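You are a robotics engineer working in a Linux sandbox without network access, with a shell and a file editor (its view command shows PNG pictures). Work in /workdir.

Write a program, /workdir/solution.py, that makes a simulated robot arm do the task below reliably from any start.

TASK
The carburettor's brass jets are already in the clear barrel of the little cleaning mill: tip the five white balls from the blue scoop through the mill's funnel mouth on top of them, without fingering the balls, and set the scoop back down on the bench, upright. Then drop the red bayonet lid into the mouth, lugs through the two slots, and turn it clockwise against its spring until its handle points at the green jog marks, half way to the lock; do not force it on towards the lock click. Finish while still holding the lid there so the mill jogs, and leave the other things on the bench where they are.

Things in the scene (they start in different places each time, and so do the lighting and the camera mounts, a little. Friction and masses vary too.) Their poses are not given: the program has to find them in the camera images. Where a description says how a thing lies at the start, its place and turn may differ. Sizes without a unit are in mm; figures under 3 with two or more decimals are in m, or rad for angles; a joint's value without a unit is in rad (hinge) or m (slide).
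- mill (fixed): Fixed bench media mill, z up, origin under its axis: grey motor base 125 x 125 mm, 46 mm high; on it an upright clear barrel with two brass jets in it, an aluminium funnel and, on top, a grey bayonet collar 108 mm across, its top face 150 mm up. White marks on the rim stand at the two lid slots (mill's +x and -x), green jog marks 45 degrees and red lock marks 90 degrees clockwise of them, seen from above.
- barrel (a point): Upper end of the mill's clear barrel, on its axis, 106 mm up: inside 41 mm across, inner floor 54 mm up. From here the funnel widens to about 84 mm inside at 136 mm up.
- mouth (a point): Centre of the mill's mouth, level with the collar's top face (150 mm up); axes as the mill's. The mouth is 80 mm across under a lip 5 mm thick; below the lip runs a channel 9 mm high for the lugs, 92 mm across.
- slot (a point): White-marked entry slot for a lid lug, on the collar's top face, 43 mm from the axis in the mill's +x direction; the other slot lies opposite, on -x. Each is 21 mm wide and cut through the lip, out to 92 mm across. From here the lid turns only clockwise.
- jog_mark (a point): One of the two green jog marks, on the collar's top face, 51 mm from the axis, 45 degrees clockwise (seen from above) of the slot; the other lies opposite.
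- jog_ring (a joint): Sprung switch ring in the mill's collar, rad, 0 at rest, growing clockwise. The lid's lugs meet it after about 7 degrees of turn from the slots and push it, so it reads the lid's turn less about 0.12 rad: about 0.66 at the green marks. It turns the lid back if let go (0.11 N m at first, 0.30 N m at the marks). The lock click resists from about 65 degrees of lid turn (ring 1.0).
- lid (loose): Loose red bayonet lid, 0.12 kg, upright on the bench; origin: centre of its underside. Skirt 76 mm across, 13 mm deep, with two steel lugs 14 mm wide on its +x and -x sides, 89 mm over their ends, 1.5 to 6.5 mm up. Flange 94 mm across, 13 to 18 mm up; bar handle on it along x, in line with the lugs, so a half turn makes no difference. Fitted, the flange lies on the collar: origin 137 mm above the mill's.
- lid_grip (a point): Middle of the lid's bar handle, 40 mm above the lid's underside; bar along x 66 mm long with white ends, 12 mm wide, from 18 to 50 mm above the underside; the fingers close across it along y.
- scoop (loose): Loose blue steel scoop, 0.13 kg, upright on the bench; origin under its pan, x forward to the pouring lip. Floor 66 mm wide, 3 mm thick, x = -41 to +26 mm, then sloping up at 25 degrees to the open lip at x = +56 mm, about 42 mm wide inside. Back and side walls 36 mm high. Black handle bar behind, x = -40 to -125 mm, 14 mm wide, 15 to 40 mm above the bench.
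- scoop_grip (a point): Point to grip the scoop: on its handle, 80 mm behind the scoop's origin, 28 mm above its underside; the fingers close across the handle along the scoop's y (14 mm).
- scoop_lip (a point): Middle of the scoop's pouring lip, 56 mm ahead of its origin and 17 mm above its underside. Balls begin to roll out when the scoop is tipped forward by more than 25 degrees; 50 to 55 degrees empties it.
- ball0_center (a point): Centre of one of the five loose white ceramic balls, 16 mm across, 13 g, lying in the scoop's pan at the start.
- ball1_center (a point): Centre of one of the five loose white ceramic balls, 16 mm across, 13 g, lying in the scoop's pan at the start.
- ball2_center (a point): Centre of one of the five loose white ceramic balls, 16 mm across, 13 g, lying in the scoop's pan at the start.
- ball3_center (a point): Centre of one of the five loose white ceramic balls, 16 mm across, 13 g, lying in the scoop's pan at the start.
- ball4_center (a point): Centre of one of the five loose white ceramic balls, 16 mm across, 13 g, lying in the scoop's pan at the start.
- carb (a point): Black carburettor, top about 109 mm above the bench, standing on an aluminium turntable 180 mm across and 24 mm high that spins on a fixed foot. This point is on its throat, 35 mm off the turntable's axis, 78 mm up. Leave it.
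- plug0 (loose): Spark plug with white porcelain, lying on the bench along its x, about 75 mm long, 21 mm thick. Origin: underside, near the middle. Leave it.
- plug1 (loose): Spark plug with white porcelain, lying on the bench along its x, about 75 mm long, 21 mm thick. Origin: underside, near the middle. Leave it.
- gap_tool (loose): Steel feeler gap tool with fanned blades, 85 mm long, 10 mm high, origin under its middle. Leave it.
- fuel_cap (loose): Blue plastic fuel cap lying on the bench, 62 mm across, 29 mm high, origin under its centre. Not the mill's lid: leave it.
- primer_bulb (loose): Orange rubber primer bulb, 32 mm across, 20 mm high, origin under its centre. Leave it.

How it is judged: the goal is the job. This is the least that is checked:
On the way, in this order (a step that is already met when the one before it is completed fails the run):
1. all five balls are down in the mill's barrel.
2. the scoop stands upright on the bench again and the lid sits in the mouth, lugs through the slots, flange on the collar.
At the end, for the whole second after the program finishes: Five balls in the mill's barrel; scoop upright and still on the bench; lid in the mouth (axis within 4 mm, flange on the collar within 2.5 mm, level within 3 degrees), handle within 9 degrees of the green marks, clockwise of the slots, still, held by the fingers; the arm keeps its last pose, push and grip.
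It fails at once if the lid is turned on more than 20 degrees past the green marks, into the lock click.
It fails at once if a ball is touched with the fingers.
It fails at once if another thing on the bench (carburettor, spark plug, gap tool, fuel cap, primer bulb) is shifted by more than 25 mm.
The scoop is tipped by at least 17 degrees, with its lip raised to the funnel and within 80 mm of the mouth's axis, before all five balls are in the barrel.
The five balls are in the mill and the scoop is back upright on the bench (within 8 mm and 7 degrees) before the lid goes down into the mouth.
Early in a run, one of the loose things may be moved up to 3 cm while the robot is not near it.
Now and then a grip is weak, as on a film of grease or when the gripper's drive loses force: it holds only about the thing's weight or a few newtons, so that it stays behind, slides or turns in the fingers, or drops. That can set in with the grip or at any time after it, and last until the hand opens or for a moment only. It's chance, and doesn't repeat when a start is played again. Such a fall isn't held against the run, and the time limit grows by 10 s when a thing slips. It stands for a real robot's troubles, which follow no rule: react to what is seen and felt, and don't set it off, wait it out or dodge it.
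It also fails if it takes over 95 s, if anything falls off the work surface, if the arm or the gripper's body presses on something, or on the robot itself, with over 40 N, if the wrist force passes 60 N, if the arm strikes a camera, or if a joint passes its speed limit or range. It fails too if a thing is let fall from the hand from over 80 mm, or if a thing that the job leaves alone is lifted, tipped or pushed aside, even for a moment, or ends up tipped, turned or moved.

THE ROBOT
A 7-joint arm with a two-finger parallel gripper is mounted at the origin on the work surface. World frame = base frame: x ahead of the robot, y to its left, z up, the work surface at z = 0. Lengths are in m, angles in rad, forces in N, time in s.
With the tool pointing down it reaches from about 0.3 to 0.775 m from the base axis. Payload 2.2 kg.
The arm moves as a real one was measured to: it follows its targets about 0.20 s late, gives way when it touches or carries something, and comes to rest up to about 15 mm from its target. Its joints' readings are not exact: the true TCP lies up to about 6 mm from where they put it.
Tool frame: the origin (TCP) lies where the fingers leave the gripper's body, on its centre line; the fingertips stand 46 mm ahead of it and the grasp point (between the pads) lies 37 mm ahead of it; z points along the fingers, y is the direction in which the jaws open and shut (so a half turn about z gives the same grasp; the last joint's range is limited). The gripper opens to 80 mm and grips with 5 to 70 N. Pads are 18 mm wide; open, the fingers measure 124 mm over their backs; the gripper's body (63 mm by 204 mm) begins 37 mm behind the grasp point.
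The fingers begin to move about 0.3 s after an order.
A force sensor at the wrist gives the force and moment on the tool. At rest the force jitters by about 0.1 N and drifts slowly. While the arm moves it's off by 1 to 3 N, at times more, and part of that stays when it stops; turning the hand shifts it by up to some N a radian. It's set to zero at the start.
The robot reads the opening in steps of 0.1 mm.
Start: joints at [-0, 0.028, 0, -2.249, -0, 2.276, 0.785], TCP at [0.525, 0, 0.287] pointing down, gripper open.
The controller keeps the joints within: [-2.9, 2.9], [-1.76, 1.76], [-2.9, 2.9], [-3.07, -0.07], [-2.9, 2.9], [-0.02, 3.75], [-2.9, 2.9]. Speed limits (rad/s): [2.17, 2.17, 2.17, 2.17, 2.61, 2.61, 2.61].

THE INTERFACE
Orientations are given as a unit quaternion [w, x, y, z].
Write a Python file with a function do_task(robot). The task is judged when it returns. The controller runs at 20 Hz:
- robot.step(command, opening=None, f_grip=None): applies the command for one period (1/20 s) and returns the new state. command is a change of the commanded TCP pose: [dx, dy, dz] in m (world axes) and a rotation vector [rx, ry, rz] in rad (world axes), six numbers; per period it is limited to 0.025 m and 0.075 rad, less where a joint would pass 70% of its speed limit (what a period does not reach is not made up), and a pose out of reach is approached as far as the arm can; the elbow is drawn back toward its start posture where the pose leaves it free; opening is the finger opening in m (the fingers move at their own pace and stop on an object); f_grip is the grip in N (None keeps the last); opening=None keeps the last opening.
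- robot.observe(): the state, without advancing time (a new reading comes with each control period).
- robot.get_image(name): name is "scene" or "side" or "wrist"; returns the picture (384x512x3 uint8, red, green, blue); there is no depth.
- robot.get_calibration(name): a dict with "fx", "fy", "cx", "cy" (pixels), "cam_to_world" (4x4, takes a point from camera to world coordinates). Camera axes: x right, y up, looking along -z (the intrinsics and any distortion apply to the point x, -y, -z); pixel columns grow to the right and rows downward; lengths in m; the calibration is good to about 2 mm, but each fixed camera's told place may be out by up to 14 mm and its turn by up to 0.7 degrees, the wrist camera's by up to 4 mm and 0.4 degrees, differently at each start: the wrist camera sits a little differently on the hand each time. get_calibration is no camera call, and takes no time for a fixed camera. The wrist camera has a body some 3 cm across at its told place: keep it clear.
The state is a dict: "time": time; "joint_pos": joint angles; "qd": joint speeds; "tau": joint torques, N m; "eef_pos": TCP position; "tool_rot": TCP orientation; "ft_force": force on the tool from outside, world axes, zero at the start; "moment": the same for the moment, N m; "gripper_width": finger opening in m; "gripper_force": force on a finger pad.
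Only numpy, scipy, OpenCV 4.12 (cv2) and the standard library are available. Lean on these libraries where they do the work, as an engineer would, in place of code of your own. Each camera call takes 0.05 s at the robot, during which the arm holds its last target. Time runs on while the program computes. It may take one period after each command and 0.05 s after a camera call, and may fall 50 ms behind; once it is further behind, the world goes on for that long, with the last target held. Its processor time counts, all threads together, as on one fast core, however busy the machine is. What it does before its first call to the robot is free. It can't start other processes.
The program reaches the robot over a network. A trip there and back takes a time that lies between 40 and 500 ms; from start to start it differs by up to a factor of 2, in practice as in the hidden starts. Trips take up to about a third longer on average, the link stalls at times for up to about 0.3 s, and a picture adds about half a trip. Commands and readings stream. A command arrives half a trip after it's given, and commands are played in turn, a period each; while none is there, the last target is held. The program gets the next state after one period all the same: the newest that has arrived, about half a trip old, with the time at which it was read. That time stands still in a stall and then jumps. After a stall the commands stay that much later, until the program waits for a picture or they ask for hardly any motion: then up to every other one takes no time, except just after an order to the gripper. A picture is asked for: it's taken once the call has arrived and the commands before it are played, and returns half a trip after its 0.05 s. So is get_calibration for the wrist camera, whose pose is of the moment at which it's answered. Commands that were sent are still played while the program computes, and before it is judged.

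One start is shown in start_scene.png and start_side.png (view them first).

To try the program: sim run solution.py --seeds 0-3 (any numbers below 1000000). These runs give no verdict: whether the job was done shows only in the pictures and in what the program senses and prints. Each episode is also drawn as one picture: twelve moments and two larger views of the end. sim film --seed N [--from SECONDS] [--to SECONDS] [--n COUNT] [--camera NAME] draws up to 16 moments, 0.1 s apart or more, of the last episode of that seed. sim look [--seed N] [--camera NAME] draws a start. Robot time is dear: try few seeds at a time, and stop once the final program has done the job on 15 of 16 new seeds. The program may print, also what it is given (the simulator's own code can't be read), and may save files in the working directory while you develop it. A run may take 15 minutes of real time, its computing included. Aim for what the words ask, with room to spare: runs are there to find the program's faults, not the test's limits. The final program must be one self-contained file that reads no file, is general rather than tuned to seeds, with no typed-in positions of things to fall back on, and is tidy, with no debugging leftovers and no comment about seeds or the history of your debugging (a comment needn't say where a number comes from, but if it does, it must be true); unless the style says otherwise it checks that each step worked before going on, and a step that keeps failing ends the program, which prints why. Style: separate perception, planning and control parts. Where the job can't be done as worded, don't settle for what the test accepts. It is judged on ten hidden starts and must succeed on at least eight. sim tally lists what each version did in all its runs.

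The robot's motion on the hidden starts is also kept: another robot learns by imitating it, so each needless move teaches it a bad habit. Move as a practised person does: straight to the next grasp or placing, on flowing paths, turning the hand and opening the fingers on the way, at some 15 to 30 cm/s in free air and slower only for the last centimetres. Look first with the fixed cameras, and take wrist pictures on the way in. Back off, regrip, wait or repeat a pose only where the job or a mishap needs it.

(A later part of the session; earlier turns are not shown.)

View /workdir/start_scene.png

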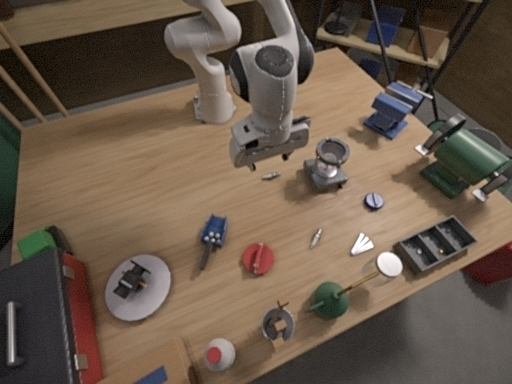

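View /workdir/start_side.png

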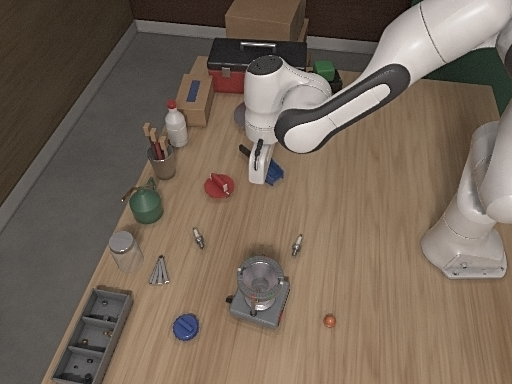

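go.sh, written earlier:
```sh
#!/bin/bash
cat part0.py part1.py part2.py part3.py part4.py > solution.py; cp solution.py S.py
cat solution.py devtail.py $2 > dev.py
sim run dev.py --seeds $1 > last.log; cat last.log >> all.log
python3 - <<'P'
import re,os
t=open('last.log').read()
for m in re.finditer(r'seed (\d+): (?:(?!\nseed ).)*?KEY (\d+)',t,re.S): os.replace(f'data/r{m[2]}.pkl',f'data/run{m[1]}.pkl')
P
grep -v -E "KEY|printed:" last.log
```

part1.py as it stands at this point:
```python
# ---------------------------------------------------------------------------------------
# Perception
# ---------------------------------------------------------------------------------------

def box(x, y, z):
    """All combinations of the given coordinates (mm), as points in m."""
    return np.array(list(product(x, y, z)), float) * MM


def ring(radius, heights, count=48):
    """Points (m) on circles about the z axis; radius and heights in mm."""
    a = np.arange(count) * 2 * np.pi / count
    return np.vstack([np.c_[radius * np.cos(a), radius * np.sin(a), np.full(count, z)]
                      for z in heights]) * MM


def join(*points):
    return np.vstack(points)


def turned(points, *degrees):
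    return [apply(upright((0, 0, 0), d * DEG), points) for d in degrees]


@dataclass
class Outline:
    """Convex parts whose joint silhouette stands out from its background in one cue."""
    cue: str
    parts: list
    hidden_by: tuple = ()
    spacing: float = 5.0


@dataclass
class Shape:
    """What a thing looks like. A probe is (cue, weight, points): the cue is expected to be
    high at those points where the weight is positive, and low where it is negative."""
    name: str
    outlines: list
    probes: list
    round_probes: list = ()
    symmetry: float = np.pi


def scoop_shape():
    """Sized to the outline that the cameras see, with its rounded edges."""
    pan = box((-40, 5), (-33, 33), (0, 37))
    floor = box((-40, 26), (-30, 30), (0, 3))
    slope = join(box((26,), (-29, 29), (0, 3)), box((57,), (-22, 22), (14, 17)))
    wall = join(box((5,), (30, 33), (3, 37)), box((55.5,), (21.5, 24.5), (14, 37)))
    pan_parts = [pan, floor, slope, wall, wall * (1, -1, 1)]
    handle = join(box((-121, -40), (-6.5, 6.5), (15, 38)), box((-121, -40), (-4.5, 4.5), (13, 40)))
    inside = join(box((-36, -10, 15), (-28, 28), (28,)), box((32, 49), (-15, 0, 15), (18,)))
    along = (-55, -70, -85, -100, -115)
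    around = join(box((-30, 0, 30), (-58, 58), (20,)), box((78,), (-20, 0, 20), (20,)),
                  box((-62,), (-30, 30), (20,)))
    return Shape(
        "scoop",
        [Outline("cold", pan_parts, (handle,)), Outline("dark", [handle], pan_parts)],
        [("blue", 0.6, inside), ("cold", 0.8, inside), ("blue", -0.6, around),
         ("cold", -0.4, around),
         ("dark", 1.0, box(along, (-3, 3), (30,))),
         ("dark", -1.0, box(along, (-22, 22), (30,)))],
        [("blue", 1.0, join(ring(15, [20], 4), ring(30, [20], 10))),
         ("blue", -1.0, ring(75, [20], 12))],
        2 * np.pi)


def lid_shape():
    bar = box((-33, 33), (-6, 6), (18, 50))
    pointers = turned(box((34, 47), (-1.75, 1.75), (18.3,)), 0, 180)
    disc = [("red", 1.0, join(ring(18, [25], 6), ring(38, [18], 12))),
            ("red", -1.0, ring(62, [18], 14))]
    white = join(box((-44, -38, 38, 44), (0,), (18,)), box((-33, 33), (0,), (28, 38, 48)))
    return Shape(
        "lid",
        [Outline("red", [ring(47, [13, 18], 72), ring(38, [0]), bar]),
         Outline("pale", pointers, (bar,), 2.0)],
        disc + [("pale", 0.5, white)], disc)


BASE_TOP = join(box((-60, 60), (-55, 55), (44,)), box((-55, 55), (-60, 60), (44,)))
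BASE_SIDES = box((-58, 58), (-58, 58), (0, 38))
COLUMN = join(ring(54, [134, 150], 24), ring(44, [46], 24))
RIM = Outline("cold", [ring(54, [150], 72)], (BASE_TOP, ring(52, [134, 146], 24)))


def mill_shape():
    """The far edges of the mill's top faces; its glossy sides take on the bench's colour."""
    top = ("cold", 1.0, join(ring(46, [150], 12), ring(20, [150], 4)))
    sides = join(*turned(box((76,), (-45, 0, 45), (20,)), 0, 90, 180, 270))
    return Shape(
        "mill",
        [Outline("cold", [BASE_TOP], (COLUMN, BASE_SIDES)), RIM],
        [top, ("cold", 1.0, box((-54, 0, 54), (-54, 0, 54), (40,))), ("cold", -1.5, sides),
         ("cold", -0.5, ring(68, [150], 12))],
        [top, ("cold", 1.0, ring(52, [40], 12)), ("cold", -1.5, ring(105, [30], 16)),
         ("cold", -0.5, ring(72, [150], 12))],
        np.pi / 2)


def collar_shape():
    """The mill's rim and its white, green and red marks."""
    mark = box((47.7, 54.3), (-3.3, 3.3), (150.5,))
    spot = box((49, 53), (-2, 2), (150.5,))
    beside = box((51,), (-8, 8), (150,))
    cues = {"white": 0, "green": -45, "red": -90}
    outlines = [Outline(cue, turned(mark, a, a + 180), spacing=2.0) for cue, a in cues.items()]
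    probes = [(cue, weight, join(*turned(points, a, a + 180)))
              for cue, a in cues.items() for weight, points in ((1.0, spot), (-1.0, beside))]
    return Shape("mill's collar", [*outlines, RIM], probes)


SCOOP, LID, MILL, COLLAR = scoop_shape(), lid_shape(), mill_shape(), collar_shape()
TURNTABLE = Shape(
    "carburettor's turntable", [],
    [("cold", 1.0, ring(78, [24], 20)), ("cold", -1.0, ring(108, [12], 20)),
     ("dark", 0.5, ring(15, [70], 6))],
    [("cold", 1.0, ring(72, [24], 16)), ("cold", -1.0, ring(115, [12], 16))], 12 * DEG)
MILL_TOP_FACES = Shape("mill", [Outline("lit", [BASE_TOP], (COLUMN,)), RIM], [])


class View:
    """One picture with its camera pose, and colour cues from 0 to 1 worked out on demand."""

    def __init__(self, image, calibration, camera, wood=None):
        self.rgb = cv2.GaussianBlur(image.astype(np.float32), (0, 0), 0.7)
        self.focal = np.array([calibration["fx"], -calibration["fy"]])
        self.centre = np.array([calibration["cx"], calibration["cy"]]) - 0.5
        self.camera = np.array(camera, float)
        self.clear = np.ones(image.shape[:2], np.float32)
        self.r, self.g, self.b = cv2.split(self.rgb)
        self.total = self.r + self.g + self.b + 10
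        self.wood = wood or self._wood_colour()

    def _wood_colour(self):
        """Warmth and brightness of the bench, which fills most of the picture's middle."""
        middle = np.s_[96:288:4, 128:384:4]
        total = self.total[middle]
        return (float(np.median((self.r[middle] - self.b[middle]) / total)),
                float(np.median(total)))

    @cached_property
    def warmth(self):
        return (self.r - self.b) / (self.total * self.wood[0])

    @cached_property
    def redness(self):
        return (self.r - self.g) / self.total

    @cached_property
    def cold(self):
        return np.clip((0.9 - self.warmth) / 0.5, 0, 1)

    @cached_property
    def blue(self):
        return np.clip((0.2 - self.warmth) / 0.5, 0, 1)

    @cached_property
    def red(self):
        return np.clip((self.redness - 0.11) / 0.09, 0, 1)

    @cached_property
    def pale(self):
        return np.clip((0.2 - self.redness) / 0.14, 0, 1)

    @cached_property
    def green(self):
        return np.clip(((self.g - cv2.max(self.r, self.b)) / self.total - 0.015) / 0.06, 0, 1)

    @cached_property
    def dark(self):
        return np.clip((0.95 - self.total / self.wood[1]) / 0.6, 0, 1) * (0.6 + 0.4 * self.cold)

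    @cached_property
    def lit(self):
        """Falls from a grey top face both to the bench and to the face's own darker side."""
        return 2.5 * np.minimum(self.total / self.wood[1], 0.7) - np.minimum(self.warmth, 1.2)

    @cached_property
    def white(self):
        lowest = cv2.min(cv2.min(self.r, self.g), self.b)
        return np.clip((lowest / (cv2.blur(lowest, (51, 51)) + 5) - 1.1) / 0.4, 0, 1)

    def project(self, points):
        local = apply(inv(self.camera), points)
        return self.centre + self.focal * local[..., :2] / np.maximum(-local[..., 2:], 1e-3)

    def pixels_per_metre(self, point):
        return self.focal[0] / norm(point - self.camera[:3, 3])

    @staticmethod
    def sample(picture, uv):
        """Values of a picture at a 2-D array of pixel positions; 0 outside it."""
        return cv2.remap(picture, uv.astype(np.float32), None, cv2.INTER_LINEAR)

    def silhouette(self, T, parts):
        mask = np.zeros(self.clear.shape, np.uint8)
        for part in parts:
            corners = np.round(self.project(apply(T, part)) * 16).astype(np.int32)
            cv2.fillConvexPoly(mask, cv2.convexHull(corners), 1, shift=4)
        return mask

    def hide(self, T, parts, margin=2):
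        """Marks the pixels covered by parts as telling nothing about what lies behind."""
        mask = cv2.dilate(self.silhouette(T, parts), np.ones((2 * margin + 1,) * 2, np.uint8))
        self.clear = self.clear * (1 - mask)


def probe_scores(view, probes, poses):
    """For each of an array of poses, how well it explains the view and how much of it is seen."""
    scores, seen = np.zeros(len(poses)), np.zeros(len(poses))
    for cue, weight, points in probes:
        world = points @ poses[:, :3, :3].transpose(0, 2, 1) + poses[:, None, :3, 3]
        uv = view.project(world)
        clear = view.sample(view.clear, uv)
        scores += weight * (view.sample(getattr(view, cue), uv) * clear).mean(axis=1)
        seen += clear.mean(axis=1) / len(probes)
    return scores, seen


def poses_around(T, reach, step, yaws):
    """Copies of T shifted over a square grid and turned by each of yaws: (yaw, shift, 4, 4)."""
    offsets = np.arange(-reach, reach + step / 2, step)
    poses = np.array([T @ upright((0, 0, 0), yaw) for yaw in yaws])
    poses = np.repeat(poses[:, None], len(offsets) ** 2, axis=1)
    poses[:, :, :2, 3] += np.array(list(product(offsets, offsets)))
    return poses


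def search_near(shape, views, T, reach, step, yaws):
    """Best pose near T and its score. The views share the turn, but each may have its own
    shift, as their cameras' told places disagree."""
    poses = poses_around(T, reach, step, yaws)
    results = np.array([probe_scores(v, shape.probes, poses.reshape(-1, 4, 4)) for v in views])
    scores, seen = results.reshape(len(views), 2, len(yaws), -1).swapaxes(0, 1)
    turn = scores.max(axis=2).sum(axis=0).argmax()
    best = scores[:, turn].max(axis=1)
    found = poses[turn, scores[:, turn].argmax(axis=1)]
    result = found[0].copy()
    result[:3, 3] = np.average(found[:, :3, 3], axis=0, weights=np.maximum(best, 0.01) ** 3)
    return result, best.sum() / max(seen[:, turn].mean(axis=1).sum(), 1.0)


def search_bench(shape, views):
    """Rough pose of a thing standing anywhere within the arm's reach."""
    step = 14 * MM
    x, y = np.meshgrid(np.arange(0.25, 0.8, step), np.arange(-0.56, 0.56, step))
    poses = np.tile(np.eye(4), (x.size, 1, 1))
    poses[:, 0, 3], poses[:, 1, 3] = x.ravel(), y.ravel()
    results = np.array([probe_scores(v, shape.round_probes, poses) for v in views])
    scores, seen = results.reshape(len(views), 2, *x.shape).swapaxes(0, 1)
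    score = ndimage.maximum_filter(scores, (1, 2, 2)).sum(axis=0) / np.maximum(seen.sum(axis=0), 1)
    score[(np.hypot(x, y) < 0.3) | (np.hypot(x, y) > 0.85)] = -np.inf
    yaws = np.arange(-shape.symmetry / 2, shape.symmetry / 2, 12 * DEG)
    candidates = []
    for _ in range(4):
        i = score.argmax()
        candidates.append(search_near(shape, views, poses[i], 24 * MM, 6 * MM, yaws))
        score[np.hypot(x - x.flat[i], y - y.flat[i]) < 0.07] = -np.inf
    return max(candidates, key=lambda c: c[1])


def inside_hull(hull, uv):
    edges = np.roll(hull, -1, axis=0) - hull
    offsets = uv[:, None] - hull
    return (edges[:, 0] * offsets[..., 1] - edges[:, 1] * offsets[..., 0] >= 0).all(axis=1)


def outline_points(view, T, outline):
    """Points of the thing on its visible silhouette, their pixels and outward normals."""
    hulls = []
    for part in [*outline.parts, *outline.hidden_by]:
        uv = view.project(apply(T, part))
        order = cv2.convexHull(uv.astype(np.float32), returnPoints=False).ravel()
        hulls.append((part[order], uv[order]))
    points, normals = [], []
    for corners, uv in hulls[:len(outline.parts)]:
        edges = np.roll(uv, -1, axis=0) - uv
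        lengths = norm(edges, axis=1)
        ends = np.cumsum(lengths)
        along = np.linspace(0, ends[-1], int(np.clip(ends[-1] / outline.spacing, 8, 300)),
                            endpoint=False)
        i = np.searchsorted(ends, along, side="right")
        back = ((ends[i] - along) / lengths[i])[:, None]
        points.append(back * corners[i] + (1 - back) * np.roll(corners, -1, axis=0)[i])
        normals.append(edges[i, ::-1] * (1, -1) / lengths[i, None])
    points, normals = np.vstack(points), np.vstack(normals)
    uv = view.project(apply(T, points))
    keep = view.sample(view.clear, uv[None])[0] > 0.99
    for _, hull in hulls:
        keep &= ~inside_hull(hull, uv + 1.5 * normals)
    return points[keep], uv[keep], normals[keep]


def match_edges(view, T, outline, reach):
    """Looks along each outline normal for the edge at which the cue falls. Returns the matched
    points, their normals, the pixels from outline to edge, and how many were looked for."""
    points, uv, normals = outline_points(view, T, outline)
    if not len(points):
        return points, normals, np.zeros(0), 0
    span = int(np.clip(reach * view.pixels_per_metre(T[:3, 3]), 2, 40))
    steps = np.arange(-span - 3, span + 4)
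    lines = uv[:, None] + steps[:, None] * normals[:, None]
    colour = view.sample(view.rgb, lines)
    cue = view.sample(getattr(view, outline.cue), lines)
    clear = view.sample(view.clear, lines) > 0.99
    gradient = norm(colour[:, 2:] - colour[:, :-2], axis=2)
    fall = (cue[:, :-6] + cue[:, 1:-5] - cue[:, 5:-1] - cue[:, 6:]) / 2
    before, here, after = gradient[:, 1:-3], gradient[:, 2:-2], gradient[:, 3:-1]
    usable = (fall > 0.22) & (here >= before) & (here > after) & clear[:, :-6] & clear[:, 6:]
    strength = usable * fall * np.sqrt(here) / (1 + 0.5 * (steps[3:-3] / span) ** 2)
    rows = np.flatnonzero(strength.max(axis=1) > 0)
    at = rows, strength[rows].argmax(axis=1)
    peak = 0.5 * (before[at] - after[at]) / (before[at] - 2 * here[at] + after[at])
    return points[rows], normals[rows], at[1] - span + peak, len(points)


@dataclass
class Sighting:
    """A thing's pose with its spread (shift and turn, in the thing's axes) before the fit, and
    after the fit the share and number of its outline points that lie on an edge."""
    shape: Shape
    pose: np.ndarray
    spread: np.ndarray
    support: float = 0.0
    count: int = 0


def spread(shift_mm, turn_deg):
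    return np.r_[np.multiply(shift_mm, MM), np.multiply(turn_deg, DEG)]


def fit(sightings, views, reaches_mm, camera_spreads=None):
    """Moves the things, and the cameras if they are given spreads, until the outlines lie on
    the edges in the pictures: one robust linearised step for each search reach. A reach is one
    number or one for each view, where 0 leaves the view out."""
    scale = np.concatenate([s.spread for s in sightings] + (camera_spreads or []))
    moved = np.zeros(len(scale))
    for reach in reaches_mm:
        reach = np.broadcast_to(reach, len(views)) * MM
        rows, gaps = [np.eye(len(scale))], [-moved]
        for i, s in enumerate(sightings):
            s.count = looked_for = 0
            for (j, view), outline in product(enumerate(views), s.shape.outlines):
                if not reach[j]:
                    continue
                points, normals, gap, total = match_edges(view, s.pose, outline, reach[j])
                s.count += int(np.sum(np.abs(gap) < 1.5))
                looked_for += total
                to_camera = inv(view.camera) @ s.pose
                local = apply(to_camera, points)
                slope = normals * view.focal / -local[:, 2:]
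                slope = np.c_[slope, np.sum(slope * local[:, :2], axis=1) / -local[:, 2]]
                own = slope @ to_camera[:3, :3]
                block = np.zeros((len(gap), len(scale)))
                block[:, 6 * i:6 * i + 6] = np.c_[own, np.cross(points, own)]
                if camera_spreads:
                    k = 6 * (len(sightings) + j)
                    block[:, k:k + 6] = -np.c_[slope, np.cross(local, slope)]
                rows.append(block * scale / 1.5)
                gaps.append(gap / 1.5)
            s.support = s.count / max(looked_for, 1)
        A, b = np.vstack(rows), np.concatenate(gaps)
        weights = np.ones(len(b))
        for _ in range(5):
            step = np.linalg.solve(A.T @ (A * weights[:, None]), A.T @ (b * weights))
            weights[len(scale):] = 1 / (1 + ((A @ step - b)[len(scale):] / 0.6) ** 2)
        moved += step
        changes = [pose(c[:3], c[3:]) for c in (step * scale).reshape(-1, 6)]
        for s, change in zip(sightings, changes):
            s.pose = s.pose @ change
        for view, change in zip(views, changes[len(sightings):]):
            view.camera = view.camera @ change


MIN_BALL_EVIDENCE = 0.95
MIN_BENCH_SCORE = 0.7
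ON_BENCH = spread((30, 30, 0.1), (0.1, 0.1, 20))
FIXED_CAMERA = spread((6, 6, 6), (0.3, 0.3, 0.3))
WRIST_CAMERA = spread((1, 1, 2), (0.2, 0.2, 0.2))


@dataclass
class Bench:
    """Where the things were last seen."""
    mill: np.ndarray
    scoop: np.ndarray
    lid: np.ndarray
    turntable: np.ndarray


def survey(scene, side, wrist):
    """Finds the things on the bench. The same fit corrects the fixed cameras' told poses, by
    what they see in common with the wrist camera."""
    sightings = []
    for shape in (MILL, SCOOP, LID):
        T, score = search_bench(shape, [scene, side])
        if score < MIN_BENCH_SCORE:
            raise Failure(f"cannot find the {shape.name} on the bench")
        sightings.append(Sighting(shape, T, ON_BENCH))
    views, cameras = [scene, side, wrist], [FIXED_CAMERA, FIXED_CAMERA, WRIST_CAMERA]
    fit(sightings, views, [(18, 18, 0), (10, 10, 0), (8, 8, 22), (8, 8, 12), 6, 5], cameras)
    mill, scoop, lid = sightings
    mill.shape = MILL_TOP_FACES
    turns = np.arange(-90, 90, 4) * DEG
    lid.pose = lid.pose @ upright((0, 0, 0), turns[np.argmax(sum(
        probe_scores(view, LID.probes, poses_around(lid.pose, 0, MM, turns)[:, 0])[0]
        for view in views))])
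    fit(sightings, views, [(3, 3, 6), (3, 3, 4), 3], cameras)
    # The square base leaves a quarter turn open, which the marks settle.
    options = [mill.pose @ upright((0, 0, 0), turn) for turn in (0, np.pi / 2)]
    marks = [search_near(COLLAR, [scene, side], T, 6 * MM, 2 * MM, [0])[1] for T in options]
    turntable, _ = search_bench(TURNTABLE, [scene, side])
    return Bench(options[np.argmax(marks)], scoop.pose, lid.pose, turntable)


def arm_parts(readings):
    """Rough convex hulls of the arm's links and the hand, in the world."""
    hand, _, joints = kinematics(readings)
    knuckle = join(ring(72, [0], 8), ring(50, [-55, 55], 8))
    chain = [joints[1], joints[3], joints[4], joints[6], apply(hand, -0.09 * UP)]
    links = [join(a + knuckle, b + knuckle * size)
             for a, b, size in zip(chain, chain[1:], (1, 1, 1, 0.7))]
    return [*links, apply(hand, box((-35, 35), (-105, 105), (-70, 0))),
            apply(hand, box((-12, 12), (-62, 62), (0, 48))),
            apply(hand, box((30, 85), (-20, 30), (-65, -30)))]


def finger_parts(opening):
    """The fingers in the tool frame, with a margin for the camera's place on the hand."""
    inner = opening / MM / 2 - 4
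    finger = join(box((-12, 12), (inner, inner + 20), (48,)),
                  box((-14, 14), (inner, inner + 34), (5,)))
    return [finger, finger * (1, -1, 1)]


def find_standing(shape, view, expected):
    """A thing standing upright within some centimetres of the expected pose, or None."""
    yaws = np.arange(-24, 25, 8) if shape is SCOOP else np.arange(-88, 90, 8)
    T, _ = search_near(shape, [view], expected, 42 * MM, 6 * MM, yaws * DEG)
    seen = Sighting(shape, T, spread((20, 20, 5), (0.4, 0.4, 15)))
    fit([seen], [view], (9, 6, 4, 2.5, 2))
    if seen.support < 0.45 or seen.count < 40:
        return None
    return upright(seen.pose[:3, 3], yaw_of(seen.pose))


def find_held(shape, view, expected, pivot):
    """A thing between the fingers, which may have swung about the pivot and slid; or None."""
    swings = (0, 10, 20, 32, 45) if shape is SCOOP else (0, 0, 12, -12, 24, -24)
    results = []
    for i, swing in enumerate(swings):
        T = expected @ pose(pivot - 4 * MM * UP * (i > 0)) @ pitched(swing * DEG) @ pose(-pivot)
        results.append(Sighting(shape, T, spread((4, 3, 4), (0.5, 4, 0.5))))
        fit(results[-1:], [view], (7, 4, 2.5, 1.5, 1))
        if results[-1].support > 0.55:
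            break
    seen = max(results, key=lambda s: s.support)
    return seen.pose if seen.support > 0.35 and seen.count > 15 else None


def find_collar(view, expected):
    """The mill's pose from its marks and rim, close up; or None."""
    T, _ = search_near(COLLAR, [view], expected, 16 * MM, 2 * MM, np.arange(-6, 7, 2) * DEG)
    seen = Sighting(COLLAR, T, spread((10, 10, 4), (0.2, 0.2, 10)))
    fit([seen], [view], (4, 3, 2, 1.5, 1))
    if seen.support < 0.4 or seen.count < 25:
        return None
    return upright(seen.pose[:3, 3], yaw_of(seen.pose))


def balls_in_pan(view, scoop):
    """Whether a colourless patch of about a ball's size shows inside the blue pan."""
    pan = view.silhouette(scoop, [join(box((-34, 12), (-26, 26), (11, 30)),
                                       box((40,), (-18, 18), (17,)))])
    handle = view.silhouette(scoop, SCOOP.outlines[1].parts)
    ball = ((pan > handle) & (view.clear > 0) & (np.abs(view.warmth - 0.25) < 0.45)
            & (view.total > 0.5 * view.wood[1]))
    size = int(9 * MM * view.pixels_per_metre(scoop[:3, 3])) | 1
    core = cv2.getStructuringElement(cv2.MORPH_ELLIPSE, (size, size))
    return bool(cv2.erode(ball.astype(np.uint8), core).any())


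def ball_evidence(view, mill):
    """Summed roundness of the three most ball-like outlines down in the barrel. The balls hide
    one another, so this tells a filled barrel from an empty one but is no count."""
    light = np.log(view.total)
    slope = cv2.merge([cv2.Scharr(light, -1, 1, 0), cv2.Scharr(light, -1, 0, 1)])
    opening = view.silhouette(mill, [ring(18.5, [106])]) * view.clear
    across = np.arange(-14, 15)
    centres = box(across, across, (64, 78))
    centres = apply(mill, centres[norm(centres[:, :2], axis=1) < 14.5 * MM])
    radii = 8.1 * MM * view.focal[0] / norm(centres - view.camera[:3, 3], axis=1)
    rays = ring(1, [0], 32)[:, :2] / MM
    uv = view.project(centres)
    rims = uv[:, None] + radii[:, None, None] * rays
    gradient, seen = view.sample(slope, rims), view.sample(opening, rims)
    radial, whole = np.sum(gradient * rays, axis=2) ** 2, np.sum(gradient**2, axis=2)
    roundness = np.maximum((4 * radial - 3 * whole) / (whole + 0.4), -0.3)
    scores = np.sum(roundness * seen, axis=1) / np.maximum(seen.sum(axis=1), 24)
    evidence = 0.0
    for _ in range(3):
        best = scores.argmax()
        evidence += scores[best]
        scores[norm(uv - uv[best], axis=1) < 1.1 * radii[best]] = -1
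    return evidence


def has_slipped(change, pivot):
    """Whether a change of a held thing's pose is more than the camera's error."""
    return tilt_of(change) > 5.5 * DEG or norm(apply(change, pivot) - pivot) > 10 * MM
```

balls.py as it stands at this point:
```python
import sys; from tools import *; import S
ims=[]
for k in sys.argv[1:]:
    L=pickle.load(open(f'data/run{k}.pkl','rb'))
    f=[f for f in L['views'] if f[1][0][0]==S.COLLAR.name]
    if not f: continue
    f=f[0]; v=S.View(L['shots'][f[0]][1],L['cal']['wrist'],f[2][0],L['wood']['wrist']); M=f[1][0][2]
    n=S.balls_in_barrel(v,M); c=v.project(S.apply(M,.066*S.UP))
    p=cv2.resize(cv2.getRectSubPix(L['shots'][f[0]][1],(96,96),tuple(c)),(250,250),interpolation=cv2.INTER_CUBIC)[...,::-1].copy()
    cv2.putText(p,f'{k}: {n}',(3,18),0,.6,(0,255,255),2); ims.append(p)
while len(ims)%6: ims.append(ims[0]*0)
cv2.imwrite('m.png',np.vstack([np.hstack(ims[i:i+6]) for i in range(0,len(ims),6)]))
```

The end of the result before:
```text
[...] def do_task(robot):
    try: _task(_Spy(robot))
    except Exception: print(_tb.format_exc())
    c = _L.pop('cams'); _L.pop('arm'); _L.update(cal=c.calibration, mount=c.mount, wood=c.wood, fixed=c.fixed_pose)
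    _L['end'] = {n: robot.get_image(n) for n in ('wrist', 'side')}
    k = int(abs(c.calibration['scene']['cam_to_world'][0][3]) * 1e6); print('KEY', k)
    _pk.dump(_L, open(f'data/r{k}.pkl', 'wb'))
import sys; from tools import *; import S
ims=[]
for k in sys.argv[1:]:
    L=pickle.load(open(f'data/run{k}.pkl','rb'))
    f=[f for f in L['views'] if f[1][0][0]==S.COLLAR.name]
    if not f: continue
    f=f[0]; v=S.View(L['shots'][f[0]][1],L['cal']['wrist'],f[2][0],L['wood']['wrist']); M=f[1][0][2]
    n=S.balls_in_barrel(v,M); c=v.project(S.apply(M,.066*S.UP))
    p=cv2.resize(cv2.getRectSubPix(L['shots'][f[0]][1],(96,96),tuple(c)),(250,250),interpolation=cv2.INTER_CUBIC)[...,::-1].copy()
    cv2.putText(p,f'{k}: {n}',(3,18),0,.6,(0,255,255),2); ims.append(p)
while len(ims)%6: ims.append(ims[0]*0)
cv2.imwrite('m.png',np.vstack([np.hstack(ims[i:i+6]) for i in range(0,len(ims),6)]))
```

```bash
cd /workdir && python3 - <<'P'
s=open('part1.py').read()
old='''    if seen.support < 0.45 or seen.count < 40:
        return None
    return upright(seen.pose[:3, 3], yaw_of(seen.pose))
'''
new='''    if seen.support < 0.45 or seen.count < 40:
        return None
    x, y, z = seen.pose[:3, 3]
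    if expected[2, 3] < 20 * MM:  # The bench's height is known better than one picture tells it.
        z = np.clip(z, -2 * MM, 2 * MM)
    return upright((x, y, z), yaw_of(seen.pose))
'''
assert old in s
open('part1.py','w').write(s.replace(old,new))
P
sed -i 's/n=S.balls_in_barrel(v,M)/n=round(S.ball_evidence(v,M),2)/' balls.py
./go.sh 24-26; cat show.py f1.py f2.py
```

```text
seed 24: ran (30.37 s, 0.39 s of it while the program computed)
  peaks (forces smoothed over 0.04 s; joint_speed as a share of its limit): {'wrist_N': 8.04, 'joint_speed': 0.53}
           # 4.6 close_on [ 0.1 -1.2  0.4 -1.  -0.2  0.4]
           # held scoop [-0.9 -3.8 -4.3 -0.1 -0.5 -0.6] [(0.84, 53)]
           # held scoop [-0.9 -3.8 -4.2 -0.  -0.5 -0.6] [(0.86, 55)]
     17.0 s: the scoop is empty and back on the bench
           # 21.4 close_on [ 0.2  1.   1.  14.6  2.4 -2.9]
           # held lid [ 2.9 -2.9  0.   0.1  0.3 -0.3] [(0.84, 125)]
           # collar [-8.4 -1.4  0.2  0.  -0.  -0.3] 0.83 151
           # balls 1.51
           # at rim [-1.1  1.2 12.3 -0.1  0.1  0. ] push [0.7 2.2 3.7]
           # held lid [0.1 0.1 0.1 0.1 1.1 0.6] [(0.86, 128)]
           # collar [-1.1  2.8 -1.2  0.   0.   0.1] 0.88 127
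           # 28.6 turn (array([ -0.9,   2.3,  -1.2,  -0. ,  -1.1, -44.9]), array([4.6, 0.1, 2.5]))
     28.6 s: the lid is held at the green marks
seed 25: ran (30.92 s, 0.4 s of it while the program computed)
  peaks (forces smoothed over 0.04 s; joint_speed as a share of its limit): {'wrist_N': 7.15, 'joint_speed': 0.55}
           # 5.1 close_on [-0.1 -0.   0.2  3.6 -1.5 -2.6]
           # held scoop [ 1.3 -2.6 -1.7 -0.1 -1.   0.2] [(0.86, 50)]
           # held scoop [ 0.8 -2.7 -0.8 -0.  -1.5  0.2] [(0.93, 55)]
     18.0 s: the scoop is empty and back on the bench
           # 21.8 close_on [-0.1  0.3  0.8  3.   1.7 -4.9]
           # held lid [ 1.2  2.2 -0.  -0.  -2.   0.1] [(0.88, 136)]
           # collar [-0.2  2.8  2.2 -0.   0.   0.5] 0.78 183
           # balls 1.57
           # at rim [ 1.3 -0.7 13.2 -0.4 -0.2  0.1] push [0.4 0.2 0.5]
           # held lid [ 0.8 -0.   0.3  0.1  1.9  0.6] [(0.76, 118)]
           # collar [ 2.  -0.3 -1.1  0.   0.  -0.8] 0.75 115
           # 29.0 turn (array([  2.5,  -0.7,  -1. ,  -0.7,  -0.5, -45.3]), array([-3.4, -0. ,  6.1]))
     29.0 s: the lid is held at the green marks
seed 26: ran (27.36 s, 0.37 s of it while the program computed)
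  peaks (forces smoothed over 0.04 s; joint_speed as a share of its limit): {'wrist_N': 7.46, 'joint_speed': 0.71}
           # 4.3 close_on [  3.6   3.8   8.5  -0.   16.4 -29.4]
           # held scoop [-1.2  0.6 -6.7  0.2 -0.2  0.5] [(0.72, 104)]
           # held scoop [-1.2  0.5 -6.5  0.2 -0.3  0.5] [(0.78, 113)]
     14.8 s: the scoop is empty and back on the bench
           # 18.7 close_on [ 0.   0.7  2.8 -2.1  1.1 -9.5]
           # held lid [-3.2  0.6 -0.7 -0.3 -1.3 -0.2] [(0.84, 124)]
           # collar [-2.2  0.9  2.4  0.   0.   0.1] 0.83 204
           # balls 1.39
           # at rim [ 0.2 -0.5 13.3 -0.1  0.3  0. ] push [0.4 0.2 0.5]
           # held lid [ 0.5 -0.1 -0.1 -0.2  0.7  0.5] [(0.82, 120)]
           # collar [ 1.   2.3 -0.6  0.   0.  -0.3] 0.85 118
           # 25.6 turn (array([  1.5,   2.9,  -0.4,   0.7,   0.6, -45. ]), array([-3. , -1.6,  6.3]))
     25.6 s: the lid is held at the green marks
seed 24 drawn, picture: /workdir/pics/film_51_24.png
seed 25 drawn, picture: /workdir/pics/film_51_25.png
seed 26 drawn, picture: /workdir/pics/film_51_26.png
3 run
import sys; from tools import *; import S
SH={s.name:s for s in (S.SCOOP,S.LID,S.MILL,S.COLLAR)}
ims=[]
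for k in sys.argv[1:]:
    L=pickle.load(open(f'data/run{k}.pkl','rb'))
    for i,(n,im,st,j) in enumerate(L['shots']):
        if i<3: continue
        fits=[f for f in L['views'] if f[0]==i]
        v=S.View(im,L['cal'][n],fits[0][2][-1] if fits else np.eye(4),L['wood'][n])
        if n=='wrist' and fits: v.hide(v.camera@np.linalg.inv(L['mount']),S.finger_parts(st['gripper_width']))
        sg=[S.Sighting(SH[a],p,None) for f in fits for a,b,p,su,c in f[1]]
        o=draw(S,v,sg,1,1.5)
        cv2.putText(o,f"{k} t={st['time']:.1f} "+' '.join(f'{su:.2f}/{c}' for f in fits for a,b,p,su,c in f[1]),(5,378),0,.55,(255,255,255),1); ims.append(o)
    ims.append(L['end']['side'][...,::-1])
while len(ims)%4: ims.append(ims[0]*0)
cv2.imwrite('m.png',np.vstack([np.hstack(ims[i:i+4]) for i in range(0,len(ims),4)]))
# greasy scoop grip from the start (pad force looks normal); lid dropped in mid carry; weak drive during the turn
_F=dict(a=0,b=0,c=0)
def _mask(st):
    if _F['a']==1: st=dict(st); st['gripper_force']=65.0
    return st
def _fault(s,o,f):
    a=_L['arm']
    if _F['a']==0 and a.load>1.8: _F['a']=1; print('FAULT scoop 5N'); return 0.0,5.0
    if _F['a']==1 and o: _F['a']=2
    if _F['b']==0 and a.load==1.2 and a.hand[2,3]>.17: _F['b']=1; print('FAULT lid drop'); return 0.02,65
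    if 1<=_F['b']<6:
        _F['b']+=1
        if _F['b']==6: return 0.0,65
    if _F['b']==6 and _F['c']==0 and not a.load and a.width<.013 and abs(a.state['qd'][6])>.5 and abs(a.hand[2,3]-.211)<.01: _F['c']=1; print('FAULT turn 5N'); return 0.0,5.0
    return o,f
# scoop grip weak from mid carry until opened; lid aimed 4 mm off once
_F=dict(a=0,b=0)
def _fault(s,o,f):
    a=_L['arm']
    if _F['a']==0 and a.load>1.8 and a.hand[2,3]>.18: _F['a']=1; print('FAULT scoop 5N'); return 0.0,5.0
    return o,f
_fc2=find_collar
def find_collar(v,e):
    T=_fc2(v,e)
    if not _F['b']: _F['b']=1; print('FAULT aim'); T=pose((.003,.003,0))@T
    return T
```

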